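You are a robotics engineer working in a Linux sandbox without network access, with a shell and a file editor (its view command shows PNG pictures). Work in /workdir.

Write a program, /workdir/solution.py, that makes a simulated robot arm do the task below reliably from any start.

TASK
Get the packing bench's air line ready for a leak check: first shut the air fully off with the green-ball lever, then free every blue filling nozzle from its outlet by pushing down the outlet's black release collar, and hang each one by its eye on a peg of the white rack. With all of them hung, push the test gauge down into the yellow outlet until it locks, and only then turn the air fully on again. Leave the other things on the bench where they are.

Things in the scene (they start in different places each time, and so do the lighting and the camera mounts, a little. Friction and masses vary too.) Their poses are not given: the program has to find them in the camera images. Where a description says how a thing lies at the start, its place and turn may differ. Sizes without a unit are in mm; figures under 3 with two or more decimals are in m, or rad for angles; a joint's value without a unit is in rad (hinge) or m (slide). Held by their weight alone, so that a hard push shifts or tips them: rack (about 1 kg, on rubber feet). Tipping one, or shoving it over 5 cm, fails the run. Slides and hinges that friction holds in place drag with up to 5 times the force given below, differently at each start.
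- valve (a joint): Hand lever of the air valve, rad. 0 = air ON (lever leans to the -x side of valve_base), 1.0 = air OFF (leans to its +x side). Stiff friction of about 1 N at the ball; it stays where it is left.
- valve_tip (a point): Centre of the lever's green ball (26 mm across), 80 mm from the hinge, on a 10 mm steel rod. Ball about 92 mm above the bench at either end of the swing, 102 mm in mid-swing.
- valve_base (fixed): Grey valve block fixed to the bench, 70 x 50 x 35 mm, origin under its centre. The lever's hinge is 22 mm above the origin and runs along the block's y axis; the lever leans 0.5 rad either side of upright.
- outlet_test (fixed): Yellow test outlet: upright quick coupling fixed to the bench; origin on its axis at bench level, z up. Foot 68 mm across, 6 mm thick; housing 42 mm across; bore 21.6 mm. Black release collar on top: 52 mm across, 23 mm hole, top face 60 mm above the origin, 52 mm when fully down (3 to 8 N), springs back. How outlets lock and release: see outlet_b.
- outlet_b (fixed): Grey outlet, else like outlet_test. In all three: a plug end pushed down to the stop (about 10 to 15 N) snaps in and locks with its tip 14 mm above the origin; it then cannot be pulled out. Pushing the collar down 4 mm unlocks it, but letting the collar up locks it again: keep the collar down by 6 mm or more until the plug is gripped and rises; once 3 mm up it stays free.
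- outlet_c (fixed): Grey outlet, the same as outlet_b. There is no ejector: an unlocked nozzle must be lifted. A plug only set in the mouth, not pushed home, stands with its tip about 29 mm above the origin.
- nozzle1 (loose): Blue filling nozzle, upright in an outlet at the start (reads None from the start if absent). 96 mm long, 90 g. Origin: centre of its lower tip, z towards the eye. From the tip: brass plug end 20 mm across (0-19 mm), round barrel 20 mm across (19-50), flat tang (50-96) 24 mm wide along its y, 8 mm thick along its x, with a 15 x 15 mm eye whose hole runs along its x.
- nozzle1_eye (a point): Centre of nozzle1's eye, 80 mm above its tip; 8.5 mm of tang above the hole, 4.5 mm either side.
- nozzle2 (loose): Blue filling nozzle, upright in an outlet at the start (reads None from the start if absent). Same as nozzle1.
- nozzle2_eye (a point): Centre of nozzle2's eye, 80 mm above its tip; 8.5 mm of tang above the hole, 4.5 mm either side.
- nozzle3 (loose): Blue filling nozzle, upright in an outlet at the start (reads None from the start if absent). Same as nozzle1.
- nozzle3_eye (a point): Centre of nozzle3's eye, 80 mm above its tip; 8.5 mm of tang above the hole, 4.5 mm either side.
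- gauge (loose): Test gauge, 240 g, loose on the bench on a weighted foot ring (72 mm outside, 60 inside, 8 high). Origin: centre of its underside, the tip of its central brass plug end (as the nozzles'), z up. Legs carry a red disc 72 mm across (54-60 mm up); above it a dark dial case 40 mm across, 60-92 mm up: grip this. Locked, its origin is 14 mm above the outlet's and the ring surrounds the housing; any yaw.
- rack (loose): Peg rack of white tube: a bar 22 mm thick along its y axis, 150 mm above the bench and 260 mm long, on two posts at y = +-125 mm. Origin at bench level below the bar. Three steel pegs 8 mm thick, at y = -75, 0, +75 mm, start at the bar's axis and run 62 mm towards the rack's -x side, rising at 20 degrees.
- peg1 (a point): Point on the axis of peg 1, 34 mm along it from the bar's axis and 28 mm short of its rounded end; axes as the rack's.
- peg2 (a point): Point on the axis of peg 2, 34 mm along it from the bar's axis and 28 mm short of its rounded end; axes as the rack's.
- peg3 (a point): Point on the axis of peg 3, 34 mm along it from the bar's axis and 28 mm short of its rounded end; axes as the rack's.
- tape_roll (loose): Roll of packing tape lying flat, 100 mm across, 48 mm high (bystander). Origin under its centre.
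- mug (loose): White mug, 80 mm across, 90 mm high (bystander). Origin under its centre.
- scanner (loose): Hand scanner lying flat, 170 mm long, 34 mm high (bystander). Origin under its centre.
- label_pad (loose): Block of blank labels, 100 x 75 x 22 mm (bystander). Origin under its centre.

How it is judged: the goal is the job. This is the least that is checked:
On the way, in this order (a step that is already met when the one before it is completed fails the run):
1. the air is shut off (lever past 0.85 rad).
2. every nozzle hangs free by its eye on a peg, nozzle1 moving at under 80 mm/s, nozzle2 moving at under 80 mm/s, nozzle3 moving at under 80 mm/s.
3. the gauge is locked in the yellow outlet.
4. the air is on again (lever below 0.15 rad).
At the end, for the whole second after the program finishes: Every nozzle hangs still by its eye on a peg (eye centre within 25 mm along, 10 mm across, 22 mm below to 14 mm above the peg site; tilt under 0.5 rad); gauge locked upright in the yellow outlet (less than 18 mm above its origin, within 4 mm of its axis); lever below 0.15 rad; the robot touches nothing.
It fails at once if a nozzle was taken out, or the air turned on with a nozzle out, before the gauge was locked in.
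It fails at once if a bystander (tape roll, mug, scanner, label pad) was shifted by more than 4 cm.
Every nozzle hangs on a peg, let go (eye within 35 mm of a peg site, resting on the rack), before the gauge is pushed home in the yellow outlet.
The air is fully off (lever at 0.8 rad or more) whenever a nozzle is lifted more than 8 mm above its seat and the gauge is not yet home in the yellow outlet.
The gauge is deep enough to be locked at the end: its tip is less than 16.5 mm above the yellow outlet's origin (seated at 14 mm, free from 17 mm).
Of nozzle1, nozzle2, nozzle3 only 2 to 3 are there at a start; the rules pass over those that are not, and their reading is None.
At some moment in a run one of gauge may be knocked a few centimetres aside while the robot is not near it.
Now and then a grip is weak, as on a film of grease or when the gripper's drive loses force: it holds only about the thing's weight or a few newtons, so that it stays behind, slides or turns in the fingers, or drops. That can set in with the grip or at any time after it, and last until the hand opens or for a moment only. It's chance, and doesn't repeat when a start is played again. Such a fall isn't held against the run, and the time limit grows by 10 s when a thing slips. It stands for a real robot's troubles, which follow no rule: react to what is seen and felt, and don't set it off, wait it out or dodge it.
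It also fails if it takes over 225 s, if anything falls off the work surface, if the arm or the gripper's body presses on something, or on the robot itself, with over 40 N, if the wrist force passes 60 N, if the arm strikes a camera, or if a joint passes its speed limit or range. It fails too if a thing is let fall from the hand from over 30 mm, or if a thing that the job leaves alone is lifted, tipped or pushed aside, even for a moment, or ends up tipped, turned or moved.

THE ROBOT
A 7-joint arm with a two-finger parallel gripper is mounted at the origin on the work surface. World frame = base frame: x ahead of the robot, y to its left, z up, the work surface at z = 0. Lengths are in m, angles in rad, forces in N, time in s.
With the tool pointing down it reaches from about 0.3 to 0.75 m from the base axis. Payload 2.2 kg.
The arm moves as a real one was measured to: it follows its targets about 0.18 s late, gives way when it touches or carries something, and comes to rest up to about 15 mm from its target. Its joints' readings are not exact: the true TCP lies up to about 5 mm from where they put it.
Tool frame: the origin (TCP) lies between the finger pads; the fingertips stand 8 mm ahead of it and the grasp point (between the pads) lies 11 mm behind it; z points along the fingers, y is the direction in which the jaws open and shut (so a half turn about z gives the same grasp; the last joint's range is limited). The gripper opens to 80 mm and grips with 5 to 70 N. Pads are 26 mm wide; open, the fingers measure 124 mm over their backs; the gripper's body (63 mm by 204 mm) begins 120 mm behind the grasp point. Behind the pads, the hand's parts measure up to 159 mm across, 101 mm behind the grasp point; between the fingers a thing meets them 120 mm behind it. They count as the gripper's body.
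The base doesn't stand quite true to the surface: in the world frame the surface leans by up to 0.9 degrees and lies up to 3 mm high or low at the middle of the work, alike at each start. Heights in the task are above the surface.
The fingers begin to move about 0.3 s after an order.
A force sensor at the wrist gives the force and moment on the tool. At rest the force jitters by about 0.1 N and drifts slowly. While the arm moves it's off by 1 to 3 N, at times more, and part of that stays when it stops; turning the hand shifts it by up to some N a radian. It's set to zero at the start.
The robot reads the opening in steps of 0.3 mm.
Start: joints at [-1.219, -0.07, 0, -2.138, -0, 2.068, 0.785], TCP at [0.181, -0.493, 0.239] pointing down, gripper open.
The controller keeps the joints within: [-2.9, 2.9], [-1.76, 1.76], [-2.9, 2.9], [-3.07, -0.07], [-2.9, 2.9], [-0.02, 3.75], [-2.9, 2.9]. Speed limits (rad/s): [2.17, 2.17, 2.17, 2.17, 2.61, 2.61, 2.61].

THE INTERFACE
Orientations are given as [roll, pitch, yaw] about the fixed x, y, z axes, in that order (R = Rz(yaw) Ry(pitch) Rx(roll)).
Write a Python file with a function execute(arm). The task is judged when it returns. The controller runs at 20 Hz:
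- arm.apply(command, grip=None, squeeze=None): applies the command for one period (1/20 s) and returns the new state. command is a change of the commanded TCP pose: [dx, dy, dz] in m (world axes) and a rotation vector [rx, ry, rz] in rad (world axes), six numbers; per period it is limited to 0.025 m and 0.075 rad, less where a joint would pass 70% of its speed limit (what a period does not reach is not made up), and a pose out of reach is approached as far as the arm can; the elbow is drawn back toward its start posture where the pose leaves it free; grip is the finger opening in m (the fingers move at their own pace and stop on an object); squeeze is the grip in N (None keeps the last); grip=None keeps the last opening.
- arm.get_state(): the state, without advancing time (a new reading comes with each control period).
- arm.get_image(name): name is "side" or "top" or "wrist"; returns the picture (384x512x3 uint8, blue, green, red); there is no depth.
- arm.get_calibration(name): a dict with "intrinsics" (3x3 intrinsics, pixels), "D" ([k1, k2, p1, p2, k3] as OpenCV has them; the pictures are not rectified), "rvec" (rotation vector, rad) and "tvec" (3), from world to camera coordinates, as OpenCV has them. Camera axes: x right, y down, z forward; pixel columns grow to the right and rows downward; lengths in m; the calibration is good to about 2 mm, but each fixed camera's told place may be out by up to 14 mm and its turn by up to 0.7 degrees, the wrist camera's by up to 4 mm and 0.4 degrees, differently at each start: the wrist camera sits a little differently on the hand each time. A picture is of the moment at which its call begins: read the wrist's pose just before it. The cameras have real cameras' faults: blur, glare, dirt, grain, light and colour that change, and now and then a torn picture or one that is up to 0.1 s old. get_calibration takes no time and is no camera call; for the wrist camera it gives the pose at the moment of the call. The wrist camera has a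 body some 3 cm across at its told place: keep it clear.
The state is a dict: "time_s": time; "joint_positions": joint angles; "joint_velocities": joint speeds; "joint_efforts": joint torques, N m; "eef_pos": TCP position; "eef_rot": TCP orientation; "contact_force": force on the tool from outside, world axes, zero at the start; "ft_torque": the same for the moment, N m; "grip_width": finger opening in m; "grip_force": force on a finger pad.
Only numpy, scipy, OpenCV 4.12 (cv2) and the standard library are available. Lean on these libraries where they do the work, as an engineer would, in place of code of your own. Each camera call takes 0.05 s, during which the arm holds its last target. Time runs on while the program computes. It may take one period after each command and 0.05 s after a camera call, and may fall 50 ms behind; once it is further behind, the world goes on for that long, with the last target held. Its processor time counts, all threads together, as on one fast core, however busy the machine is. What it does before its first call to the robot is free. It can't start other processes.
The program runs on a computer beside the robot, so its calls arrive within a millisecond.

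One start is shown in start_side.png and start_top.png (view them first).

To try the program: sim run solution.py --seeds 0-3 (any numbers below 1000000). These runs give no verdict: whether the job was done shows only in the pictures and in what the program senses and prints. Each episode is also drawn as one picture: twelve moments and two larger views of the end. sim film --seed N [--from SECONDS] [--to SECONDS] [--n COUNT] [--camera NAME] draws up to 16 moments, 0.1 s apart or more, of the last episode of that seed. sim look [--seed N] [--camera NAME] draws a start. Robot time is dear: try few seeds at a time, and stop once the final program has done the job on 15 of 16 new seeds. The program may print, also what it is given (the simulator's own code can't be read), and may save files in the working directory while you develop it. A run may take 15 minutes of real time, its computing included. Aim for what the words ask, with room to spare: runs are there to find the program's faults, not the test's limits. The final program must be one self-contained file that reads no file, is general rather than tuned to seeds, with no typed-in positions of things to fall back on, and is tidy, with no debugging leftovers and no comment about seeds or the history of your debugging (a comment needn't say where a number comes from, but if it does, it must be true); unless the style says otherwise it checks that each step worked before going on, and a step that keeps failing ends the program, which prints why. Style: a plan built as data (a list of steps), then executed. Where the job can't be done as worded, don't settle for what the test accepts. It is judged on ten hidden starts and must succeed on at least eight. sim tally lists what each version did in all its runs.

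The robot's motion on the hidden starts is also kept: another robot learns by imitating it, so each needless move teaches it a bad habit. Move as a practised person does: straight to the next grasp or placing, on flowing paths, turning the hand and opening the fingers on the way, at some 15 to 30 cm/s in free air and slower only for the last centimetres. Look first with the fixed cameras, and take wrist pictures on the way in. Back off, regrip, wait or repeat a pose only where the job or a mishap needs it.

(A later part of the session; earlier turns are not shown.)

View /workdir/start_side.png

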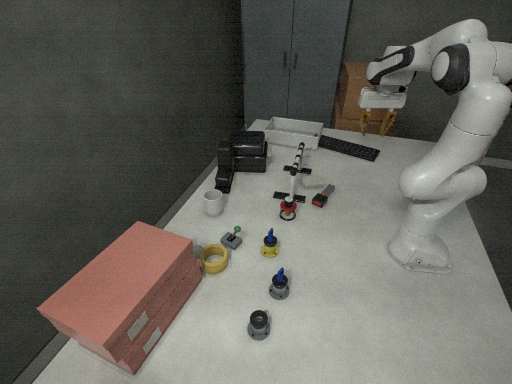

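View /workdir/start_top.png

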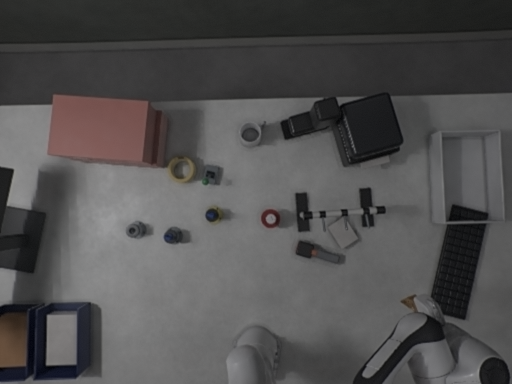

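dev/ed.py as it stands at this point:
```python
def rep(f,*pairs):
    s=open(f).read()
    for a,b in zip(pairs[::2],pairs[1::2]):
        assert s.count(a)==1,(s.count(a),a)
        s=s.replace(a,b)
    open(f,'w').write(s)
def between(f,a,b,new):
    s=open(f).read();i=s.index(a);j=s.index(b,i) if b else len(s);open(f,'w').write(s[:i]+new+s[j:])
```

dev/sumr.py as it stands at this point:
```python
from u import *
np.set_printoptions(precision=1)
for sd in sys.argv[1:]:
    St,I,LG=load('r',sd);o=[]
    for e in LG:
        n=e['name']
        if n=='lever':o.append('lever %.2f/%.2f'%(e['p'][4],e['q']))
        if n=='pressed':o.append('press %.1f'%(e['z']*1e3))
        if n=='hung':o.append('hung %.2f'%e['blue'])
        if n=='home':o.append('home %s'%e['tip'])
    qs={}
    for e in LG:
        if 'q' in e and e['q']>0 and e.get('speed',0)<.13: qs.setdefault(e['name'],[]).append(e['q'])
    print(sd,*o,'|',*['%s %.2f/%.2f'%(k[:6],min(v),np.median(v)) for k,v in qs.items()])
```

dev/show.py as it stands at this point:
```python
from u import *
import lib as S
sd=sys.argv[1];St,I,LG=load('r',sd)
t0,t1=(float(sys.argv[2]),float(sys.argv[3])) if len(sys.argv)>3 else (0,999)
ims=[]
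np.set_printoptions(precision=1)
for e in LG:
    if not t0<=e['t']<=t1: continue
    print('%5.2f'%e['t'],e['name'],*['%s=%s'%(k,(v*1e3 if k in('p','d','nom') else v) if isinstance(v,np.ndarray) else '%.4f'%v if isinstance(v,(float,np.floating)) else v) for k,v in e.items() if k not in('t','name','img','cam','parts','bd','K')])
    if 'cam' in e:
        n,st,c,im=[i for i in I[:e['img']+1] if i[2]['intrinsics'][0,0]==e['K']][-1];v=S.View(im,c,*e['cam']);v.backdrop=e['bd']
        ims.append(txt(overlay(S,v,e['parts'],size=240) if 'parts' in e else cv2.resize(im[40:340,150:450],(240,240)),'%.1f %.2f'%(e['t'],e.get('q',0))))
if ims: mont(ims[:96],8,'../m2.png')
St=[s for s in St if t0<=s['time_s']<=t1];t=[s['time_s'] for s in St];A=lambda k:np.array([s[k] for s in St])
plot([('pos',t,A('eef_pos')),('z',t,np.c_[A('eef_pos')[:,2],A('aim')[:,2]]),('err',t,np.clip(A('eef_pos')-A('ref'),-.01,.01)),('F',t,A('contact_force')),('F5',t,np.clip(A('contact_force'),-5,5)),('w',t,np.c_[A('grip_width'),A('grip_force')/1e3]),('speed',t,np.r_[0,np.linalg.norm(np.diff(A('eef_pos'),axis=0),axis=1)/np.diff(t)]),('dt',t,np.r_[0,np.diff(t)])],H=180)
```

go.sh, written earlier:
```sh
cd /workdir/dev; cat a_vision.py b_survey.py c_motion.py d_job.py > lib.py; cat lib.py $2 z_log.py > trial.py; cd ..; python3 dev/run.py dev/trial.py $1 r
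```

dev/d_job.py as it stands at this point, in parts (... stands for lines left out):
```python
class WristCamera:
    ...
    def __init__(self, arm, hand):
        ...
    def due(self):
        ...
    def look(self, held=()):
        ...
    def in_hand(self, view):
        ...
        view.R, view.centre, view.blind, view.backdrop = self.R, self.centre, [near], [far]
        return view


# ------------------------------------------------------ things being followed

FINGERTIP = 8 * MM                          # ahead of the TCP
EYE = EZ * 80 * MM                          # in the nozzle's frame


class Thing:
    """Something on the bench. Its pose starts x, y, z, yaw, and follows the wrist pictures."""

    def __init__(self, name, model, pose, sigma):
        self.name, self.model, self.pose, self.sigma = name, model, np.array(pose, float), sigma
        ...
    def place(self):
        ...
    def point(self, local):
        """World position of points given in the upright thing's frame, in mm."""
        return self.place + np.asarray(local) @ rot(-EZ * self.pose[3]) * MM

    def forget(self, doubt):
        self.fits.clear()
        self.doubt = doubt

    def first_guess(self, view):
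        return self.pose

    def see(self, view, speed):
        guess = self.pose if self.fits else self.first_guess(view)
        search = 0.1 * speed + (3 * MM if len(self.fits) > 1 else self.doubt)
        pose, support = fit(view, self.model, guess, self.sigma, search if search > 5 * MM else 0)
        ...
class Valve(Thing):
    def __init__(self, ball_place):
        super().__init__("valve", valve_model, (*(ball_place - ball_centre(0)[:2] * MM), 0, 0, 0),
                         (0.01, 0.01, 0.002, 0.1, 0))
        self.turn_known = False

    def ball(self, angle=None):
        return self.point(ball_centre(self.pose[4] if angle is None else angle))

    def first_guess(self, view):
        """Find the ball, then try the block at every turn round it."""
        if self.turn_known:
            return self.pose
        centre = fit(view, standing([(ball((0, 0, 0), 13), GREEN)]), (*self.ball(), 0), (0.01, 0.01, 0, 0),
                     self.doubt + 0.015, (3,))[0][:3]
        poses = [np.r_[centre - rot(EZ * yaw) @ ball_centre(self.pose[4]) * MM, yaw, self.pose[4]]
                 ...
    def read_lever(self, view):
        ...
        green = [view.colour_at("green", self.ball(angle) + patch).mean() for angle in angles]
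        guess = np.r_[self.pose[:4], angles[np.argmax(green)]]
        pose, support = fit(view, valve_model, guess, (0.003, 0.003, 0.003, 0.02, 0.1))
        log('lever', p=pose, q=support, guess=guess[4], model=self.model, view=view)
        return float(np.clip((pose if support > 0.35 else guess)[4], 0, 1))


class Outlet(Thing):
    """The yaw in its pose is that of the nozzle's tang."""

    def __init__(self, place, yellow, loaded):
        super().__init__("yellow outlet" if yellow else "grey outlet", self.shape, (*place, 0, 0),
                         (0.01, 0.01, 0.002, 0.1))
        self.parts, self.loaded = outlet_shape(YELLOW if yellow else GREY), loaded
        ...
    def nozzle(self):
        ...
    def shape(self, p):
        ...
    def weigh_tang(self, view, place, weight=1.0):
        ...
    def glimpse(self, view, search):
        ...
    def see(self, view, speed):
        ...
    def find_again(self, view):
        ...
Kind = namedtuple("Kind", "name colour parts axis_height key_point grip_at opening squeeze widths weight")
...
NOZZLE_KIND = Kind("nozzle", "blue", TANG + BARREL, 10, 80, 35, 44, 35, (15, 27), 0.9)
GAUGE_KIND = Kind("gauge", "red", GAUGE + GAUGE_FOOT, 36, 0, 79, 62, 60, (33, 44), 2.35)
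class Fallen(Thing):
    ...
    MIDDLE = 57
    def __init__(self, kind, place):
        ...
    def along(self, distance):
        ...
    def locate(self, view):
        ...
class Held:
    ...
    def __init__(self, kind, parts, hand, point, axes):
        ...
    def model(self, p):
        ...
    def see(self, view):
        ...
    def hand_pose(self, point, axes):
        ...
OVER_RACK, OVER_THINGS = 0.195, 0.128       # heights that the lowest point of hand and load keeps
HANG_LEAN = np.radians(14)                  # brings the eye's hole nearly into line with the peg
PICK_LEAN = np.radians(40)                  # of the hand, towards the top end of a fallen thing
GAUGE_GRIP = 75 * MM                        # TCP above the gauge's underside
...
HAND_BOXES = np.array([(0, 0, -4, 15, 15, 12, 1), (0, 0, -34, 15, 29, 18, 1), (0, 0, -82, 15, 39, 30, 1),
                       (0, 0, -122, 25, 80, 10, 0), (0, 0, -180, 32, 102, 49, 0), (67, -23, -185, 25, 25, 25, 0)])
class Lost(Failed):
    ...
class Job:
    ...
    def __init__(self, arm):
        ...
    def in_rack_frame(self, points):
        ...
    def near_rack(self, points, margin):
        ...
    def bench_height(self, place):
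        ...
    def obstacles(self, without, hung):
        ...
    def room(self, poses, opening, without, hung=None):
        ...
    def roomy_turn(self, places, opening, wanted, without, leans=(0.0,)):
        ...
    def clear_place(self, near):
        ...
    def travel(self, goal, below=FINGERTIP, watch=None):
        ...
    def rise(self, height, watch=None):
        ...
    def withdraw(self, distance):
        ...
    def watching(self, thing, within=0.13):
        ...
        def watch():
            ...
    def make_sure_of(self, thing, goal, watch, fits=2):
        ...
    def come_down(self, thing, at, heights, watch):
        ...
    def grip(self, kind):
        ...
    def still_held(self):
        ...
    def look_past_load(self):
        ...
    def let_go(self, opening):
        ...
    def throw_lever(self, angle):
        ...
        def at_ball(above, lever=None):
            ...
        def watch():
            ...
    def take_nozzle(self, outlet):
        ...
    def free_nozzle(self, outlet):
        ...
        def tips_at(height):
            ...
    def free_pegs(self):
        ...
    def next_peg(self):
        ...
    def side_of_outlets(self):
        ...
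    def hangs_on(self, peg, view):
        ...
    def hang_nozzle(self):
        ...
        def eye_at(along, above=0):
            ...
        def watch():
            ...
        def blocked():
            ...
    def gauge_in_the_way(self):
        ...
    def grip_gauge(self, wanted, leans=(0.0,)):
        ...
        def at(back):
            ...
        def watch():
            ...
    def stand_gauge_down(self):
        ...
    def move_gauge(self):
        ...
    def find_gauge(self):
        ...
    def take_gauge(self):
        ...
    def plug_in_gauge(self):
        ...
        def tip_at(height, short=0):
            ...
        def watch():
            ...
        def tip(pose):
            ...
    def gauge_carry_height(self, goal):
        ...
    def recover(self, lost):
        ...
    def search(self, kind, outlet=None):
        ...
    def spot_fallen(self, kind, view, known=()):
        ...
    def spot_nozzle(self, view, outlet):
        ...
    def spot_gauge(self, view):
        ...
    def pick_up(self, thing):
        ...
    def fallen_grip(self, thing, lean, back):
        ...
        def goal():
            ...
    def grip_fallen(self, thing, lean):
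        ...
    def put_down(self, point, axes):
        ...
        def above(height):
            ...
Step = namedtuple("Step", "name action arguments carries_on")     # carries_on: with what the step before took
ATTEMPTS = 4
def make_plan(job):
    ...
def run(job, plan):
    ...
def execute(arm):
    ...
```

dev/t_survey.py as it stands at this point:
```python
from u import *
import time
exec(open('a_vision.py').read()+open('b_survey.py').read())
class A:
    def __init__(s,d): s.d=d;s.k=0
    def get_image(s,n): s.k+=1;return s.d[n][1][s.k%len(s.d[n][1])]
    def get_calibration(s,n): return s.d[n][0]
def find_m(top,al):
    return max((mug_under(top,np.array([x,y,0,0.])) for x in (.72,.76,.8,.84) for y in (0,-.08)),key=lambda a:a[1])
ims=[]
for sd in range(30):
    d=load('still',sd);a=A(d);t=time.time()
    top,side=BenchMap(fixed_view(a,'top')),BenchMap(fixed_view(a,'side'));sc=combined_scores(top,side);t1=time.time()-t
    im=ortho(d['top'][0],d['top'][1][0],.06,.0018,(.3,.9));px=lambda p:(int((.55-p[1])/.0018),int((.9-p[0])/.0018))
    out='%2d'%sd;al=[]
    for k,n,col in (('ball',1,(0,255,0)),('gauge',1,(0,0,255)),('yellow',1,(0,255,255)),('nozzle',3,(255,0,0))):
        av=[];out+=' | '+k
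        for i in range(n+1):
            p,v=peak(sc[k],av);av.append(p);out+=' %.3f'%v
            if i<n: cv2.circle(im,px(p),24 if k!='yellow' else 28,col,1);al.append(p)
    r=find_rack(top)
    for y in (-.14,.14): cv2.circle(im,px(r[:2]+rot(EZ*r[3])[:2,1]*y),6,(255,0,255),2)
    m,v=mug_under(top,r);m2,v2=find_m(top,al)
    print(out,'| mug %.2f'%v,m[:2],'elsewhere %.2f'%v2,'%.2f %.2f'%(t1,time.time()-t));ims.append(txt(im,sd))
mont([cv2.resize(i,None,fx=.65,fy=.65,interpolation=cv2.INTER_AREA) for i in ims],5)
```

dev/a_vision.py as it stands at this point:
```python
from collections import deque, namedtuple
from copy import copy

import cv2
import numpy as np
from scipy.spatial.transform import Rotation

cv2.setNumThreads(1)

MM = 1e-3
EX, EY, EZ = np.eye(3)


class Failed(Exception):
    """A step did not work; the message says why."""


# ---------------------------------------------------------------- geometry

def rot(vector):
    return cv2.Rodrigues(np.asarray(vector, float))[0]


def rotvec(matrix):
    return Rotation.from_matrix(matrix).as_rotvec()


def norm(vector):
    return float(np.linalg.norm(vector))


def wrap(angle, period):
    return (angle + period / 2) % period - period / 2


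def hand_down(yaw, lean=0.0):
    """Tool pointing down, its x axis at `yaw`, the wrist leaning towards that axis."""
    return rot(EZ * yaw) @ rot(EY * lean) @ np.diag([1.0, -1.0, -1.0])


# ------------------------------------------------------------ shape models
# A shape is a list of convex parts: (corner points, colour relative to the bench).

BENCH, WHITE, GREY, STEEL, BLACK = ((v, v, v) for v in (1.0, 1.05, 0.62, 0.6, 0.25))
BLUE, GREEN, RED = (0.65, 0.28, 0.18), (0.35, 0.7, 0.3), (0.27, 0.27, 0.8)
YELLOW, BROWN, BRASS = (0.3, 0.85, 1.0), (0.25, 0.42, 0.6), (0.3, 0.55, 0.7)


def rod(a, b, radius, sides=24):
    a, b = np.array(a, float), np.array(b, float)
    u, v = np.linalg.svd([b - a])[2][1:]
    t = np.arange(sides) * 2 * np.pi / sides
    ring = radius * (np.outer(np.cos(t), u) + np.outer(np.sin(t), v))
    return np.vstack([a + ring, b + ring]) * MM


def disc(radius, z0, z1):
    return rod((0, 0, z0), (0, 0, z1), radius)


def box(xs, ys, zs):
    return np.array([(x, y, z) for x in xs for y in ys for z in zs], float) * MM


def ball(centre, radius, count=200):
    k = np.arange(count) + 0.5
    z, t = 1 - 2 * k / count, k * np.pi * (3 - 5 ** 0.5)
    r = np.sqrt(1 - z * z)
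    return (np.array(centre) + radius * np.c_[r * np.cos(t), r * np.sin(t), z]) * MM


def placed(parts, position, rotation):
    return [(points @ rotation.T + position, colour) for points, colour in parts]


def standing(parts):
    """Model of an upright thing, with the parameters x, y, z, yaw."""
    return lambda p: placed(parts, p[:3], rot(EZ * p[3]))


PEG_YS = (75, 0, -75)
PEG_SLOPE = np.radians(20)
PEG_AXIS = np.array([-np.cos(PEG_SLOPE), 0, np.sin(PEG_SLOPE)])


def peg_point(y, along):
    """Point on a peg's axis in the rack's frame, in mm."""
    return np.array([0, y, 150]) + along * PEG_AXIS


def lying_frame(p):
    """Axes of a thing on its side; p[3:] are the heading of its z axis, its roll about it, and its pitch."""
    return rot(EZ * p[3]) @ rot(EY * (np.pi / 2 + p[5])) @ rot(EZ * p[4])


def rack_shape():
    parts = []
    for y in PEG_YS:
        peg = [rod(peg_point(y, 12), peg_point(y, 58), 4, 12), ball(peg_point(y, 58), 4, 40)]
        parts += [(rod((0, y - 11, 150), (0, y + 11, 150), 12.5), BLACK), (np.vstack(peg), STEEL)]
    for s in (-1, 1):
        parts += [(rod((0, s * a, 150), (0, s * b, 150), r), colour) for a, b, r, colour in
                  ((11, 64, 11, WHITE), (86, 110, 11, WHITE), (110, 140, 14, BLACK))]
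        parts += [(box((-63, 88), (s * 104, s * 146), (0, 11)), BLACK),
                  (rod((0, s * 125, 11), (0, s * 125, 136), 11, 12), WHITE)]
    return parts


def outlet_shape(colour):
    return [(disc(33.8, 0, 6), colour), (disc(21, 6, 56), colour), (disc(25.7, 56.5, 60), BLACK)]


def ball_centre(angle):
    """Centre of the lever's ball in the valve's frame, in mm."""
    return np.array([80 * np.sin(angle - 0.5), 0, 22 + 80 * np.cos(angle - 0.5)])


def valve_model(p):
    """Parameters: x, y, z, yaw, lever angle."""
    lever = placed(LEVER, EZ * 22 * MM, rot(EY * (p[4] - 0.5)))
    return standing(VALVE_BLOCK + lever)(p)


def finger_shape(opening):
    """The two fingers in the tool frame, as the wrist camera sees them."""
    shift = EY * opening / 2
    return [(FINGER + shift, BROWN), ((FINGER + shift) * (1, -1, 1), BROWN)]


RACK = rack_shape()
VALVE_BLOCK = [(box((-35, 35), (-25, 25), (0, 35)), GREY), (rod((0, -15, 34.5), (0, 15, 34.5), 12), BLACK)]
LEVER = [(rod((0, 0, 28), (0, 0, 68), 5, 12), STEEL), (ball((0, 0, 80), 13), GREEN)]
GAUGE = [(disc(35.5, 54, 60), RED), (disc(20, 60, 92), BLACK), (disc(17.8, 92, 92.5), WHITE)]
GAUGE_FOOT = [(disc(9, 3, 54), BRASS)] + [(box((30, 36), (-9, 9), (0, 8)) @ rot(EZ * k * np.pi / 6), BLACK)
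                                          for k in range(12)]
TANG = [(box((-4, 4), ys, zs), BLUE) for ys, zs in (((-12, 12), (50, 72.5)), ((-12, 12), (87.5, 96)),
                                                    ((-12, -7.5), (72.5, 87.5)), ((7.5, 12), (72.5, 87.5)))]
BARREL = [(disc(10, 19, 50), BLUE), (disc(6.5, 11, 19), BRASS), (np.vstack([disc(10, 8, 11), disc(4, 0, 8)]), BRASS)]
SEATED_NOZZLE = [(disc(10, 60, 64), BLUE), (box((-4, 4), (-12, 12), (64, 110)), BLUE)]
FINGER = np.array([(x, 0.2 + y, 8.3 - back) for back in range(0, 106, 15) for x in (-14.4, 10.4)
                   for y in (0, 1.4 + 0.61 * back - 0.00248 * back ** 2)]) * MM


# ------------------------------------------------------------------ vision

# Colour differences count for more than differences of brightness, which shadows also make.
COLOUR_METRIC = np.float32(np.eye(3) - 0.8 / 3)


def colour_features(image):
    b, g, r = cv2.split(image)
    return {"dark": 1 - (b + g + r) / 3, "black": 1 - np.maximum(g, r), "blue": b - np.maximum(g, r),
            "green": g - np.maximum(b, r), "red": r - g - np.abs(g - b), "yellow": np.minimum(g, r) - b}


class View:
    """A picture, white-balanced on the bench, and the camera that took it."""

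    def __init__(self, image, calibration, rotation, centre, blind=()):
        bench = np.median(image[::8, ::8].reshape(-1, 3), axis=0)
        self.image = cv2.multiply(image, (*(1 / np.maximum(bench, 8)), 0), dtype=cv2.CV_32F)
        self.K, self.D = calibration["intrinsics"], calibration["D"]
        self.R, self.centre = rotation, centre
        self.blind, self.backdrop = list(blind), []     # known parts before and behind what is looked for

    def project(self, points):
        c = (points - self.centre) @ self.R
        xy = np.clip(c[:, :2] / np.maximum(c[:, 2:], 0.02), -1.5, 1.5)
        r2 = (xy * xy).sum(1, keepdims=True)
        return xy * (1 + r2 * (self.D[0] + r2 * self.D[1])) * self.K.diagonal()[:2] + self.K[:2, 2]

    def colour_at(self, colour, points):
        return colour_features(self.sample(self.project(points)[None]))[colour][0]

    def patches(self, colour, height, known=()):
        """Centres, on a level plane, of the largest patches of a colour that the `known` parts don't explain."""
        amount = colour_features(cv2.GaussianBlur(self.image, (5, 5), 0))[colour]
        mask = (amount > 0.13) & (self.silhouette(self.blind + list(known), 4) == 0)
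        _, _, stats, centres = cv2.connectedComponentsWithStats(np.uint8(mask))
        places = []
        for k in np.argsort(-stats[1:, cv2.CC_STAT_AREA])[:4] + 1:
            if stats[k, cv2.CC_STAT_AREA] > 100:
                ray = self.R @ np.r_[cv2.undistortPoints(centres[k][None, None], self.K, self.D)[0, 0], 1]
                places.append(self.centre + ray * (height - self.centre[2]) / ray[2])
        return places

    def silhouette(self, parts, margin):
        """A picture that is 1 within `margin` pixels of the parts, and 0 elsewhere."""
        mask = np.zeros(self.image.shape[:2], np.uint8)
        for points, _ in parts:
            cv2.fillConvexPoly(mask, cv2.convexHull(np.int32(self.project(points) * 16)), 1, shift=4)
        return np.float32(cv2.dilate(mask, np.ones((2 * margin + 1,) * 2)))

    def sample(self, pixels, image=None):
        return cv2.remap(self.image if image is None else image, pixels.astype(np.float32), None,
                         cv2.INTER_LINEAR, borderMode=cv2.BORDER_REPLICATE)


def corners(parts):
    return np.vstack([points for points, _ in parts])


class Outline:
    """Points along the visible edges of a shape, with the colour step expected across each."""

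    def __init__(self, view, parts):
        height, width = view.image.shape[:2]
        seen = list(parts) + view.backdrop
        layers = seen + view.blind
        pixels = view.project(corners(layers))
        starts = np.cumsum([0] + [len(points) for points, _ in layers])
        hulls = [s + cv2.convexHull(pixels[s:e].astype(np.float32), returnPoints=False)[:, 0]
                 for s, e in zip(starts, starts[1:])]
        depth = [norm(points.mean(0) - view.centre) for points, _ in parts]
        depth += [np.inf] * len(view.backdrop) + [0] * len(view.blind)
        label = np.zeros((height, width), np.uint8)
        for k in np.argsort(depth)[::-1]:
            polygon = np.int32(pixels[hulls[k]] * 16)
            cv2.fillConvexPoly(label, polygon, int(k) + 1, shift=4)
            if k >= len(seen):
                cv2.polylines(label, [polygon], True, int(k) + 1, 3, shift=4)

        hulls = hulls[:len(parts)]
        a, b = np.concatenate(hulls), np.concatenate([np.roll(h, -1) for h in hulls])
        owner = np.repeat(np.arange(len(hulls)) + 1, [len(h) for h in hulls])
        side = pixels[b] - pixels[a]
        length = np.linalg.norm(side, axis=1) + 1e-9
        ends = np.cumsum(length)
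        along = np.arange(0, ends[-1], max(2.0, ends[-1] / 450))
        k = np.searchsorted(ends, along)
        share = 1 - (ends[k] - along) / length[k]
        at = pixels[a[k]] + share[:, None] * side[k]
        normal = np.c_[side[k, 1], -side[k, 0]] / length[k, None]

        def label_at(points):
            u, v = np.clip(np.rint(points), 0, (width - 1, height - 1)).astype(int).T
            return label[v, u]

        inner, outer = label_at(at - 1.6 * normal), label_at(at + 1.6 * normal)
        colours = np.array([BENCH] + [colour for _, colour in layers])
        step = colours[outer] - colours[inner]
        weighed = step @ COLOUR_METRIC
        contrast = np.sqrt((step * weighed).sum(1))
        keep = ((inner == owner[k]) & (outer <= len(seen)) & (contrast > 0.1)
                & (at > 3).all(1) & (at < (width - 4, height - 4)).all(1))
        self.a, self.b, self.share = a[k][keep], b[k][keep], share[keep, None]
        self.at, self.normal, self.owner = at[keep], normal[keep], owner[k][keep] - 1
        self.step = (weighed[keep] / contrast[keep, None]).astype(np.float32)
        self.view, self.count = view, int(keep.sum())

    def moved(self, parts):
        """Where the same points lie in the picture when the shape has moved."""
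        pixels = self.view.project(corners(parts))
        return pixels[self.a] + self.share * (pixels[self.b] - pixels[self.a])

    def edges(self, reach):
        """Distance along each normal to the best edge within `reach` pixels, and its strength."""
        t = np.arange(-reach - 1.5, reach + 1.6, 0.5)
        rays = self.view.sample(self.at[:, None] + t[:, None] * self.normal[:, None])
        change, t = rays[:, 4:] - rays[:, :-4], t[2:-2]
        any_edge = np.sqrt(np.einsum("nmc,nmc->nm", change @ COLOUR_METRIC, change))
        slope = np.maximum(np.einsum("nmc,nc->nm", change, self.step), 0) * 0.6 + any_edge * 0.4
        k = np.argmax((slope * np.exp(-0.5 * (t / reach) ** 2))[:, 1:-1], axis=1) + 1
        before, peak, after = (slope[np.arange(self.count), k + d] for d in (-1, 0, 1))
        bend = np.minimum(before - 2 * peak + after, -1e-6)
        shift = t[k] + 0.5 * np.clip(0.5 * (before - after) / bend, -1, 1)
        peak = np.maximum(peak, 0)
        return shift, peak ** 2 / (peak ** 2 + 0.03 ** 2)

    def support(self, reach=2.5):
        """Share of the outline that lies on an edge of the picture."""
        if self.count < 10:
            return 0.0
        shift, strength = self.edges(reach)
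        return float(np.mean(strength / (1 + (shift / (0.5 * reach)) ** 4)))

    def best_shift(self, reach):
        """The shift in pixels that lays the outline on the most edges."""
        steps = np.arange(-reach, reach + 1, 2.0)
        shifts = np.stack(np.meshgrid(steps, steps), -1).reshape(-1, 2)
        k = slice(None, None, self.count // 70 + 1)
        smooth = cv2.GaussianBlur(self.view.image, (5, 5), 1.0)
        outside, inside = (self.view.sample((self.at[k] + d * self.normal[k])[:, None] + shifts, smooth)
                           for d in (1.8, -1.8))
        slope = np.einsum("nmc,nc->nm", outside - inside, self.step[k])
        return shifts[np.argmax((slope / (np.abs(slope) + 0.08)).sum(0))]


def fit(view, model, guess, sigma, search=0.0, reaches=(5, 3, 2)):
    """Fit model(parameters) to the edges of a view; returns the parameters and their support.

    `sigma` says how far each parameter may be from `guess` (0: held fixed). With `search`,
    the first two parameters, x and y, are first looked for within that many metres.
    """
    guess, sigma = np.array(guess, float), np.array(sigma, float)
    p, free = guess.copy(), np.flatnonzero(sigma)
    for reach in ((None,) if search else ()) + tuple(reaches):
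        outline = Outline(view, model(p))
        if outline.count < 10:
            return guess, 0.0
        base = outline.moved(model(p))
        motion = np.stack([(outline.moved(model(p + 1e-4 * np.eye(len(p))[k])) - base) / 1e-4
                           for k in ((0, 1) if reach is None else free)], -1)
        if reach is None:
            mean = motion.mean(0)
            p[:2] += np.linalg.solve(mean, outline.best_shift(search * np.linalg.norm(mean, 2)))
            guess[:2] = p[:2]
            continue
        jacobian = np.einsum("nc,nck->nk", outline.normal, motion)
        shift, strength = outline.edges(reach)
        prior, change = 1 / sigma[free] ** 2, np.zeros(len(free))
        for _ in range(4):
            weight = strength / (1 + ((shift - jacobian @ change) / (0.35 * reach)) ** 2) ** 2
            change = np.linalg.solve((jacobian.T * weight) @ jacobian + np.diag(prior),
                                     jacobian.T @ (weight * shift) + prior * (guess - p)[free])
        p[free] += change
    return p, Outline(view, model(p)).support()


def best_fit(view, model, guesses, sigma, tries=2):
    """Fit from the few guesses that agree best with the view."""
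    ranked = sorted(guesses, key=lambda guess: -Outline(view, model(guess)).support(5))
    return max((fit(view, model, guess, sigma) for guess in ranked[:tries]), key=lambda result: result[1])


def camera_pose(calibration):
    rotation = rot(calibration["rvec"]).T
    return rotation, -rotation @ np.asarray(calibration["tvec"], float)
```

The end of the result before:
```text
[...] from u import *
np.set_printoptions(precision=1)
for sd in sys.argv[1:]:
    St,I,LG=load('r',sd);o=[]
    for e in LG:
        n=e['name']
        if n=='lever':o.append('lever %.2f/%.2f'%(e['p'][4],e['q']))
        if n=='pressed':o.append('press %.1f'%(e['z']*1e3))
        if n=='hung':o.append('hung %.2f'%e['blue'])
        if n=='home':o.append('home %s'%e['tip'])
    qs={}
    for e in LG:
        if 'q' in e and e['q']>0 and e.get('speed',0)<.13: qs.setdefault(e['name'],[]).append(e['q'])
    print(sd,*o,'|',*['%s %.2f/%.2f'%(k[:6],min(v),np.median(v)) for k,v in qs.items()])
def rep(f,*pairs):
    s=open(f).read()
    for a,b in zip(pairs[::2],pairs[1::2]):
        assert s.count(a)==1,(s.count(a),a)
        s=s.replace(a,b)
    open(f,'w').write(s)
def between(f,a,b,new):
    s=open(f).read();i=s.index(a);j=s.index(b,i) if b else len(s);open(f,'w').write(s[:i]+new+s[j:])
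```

```bash
cd /workdir/dev; python3 - <<'E'
from ed import *
f='d_job.py'
rep(f,'''    def first_guess(self, view):
        return self.pose

    def see(self, view, speed):
        guess = self.pose if self.fits else self.first_guess(view)
        search = 0.1 * speed + (3 * MM if len(self.fits) > 1 else self.doubt)
        pose, support = fit(view, self.model, guess, self.sigma, search if search > 5 * MM else 0)
        seen =''','''    def measure(self, view, search):
        return fit(view, self.model, self.pose, self.sigma, search if search > 5 * MM else 0)

    def see(self, view, speed):
        pose, support = self.measure(view, 0.1 * speed + (3 * MM if len(self.fits) > 1 else self.doubt))
        seen =''','''(0.01, 0.01, 0.002, 0.1, 0))
        self.turn_known''','''(0.002, 0.002, 0.002, 0.1, 0))
        self.turn_known''','EYE = EZ * 80 * MM                          # in the nozzle\'s frame\n','')
between(f,'''    def first_guess(self, view):
        """Find the ball''','class Outlet(Thing)','''    def measure(self, view, search):
        """Find the ball, then fit the block at its best turn round it."""
        centre, of_ball = fit(view, standing(BALL), (*self.ball(), 0), (0.01, 0.01, 0, 0), search + 0.012, (3, 2))
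        yaws = [self.pose[3]] if self.turn_known else np.arange(-15, 15) * np.pi / 15
        guesses = [np.r_[centre[:3] - rot(EZ * yaw) @ ball_centre(self.pose[4]) * MM, yaw, self.pose[4]]
                   for yaw in yaws]
        pose, of_whole = best_fit(view, self.model, guesses, self.sigma)
        log('ball', q=of_ball, whole=of_whole)
        return pose, (of_ball + of_whole) / 2

    def read_lever(self, view):
        """The lever's angle: where on its arc the green is, refined on the ball's outline."""
        angles, patch = np.linspace(-0.1, 1.1, 25), ball((0, 0, 0), 11, 30)
        green = [view.colour_at("green", self.ball(angle) + patch).mean() for angle in angles]
        guess = np.r_[self.pose[:4], angles[np.argmax(green)]]
        pose, support = fit(view, lambda p: valve_model(p)[-1:], guess, (0, 0, MM, 0.03, 0.1))
        log('lever', p=pose, q=support, guess=guess[4], model=self.model, view=view)
        return float(np.clip((pose if support > 0.35 else guess)[4], 0, 1))


''')
rep('a_vision.py','''LEVER = [(rod((0, 0, 28), (0, 0, 68), 5, 12), STEEL), (ball((0, 0, 80), 13), GREEN)]''','''BALL = [(ball((0, 0, 0), 13), GREEN)]
LEVER = [(rod((0, 0, 28), (0, 0, 68), 5, 12), STEEL)] + placed(BALL, EZ * 80 * MM, np.eye(3))''')
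E
cat run.py; bash go.sh 4,14,19; python3 sumr.py 4 14 19
```

```text
import sys,subprocess,re,os
prog,seeds,tag=sys.argv[1:4]
out=subprocess.run(['sim','run',prog,'--seeds',seeds],capture_output=True,text=True); out=out.stdout+out.stderr
seed=None
for l in out.splitlines():
    m=re.match(r'seed (\d+):',l)
    if m: seed=m[1]
    m=re.search(r'ID ([0-9a-f]{8})',l)
    if m: os.rename('/workdir/data/tmp_%s.pkl'%m[1],'/workdir/data/%s_%s.pkl'%(tag,seed))
print(out)
seed 4: ran (59.02 s, 0.27 s of it while the program computed)
  peaks (forces smoothed over 0.04 s; joint_speed as a share of its limit): {'wrist_N': 22.62, 'joint_speed': 0.4}
  printed:
      0.0 s  shut the air off
      6.7 s  move the gauge clear of the rack
     14.6 s  take the nozzle of the grey outlet
     19.8 s  hang the nozzle
     23.7 s  take the nozzle of the yellow outlet
     28.1 s  hang the nozzle
     32.6 s  take the nozzle of the grey outlet
     37.8 s  hang the nozzle
     42.9 s  take the gauge
     45.8 s  push the gauge home
     52.6 s  turn the air on
     57.6 s  done
    ID 1da1817e
seed 14: ran (53.64 s, 0.24 s of it while the program computed)
  peaks (forces smoothed over 0.04 s; joint_speed as a share of its limit): {'wrist_N': 21.24, 'joint_speed': 0.57}
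  printed:
      0.0 s  shut the air off
      6.9 s  move the gauge clear of the rack
     18.6 s  take the nozzle of the grey outlet
     25.1 s  hang the nozzle
     29.4 s  take the nozzle of the grey outlet
     34.6 s  hang the nozzle
     39.6 s  take the gauge
     42.5 s  push the gauge home
     47.6 s  turn the air on
     52.2 s  done
    ID 8764beb6
seed 19: ran (38.06 s, 0.21 s of it while the program computed)
  peaks (forces smoothed over 0.04 s; joint_speed as a share of its limit): {'wrist_N': 21.71, 'joint_speed': 0.45}
  printed:
      0.0 s  shut the air off
      6.9 s  take the nozzle of the yellow outlet
     11.0 s  hang the nozzle
     14.8 s  take the nozzle of the grey outlet
     19.8 s  hang the nozzle
     24.4 s  take the gauge
     27.6 s  push the gauge home
     31.9 s  turn the air on
     36.7 s  done
    ID 58994af7
seed 4 drawn, picture: /workdir/pics/film_46_4.png
seed 14 drawn, picture: /workdir/pics/film_46_14.png
seed 19 drawn, picture: /workdir/pics/film_46_19.png
3 run

4 lever 0.99/0.48 press 54.2 hung 0.31 press 53.9 hung 0.40 press 53.7 hung 0.40 home [-0.  -2.  10.5] lever 0.01/0.19 | mount 0.82/0.82 ball 0.29/0.77 valve 0.72/0.76 lever 0.19/0.34 gauge 0.86/0.86 grey o 0.68/0.71 held 0.56/0.80 rack 0.77/0.83 yellow 0.83/0.89
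14 lever 0.93/0.87 press 55.0 hung 0.58 press 54.1 hung 0.52 home [-0.6  0.2 10.1] lever -0.01/0.97 | mount 0.87/0.87 ball 0.68/0.86 valve 0.76/0.78 lever 0.87/0.92 gauge 0.33/0.80 grey o 0.63/0.69 held 0.47/0.76 rack 0.74/0.82 yellow 0.87/0.88
19 lever 0.94/0.69 press 53.3 hung 0.27 press 51.3 hung 0.25 home [ 0.2 -0.5 11.8] lever 0.05/0.86 | mount 0.82/0.82 ball 0.28/0.77 valve 0.78/0.79 lever 0.69/0.77 yellow 0.79/0.88 held 0.49/0.78 rack 0.73/0.79 grey o 0.68/0.68 gauge 0.81/0.81
```

View /workdir/pics/film_46_4.png

```bash
cd /workdir/dev; python3 show.py 4 52 58
```

View /workdir/m2.png

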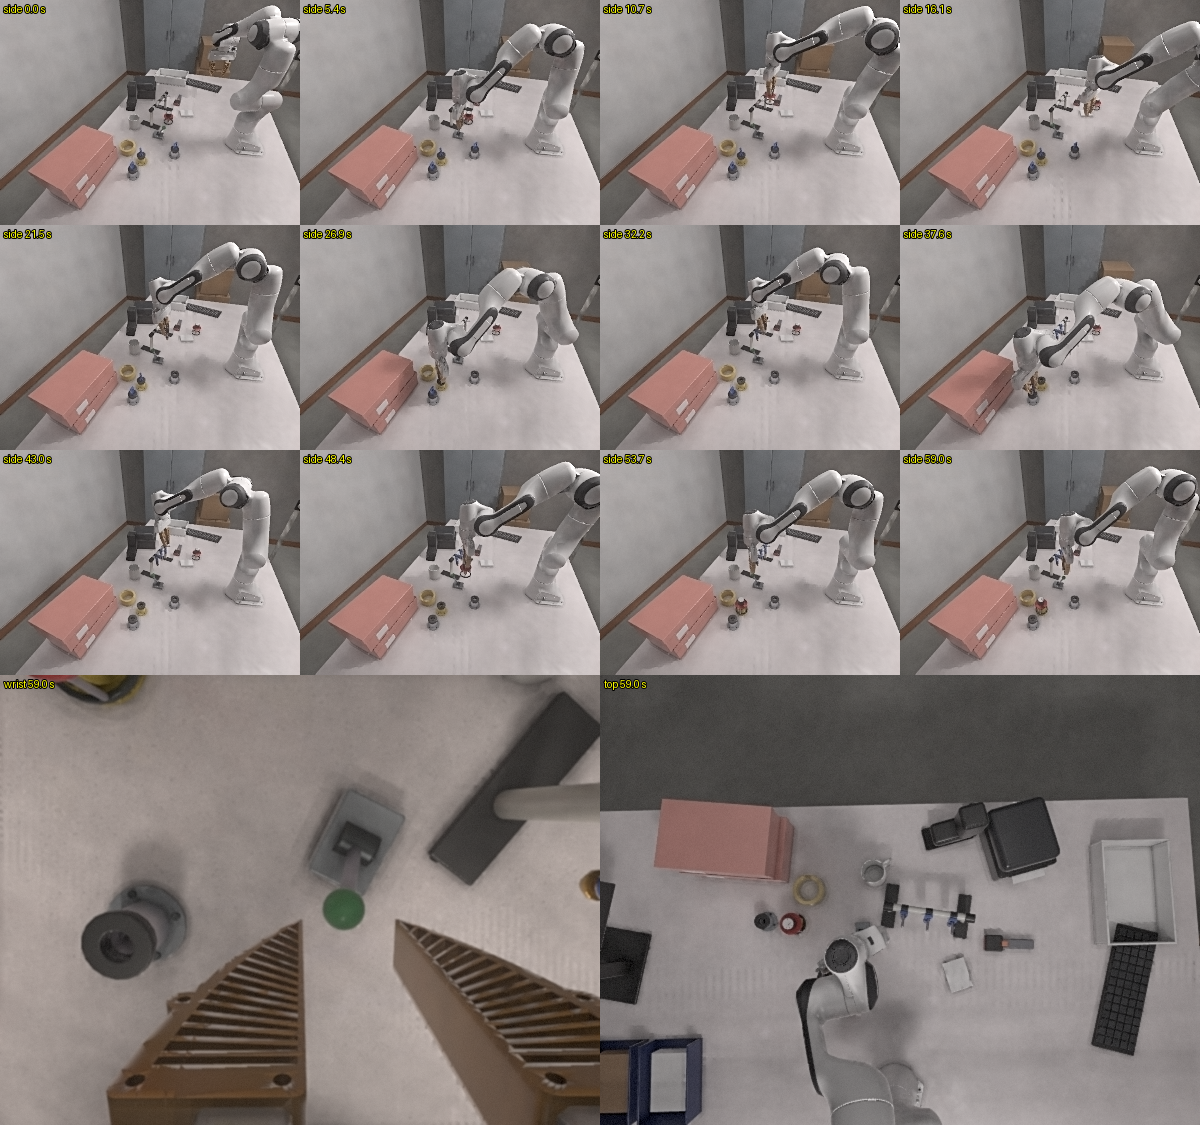

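```text
52.57 turn o=(np.float64(0.49862011255040745), 0.0) room=0.0219
53.32 ball q=0.0000 whole=0.5174
53.32 valve p=[ 510.1   97.7   -5.7   88.  1000. ] q=0.2587 seen=False speed=0.2825
53.62 ball q=0.2896 whole=0.1951
53.62 valve p=[ 540.4   60.1   -4.1   33.1 1000. ] q=0.2423 seen=False speed=0.2645
53.82 ball q=0.5736 whole=0.5159
53.82 valve p=[ 508.5   94.3   -7.7  -32.4 1000. ] q=0.5448 seen=True speed=0.1427
54.02 ball q=0.8682 whole=0.5771
54.02 valve p=[ 507.8   94.2  -10.2  -53.3 1000. ] q=0.7227 seen=True speed=0.1166
54.22 ball q=0.9455 whole=0.6107
54.22 valve p=[ 507.2   94.5  -11.3  -63.  1000. ] q=0.7781 seen=True speed=0.0522
54.42 ball q=0.9425 whole=0.6043
54.42 valve p=[ 507.1   94.6  -11.3  -64.8 1000. ] q=0.7734 seen=True speed=0.0392
57.12 lever p=[507.2  94.5 -11.2 -46.9  10.1] q=0.1948 guess=0.0500
```

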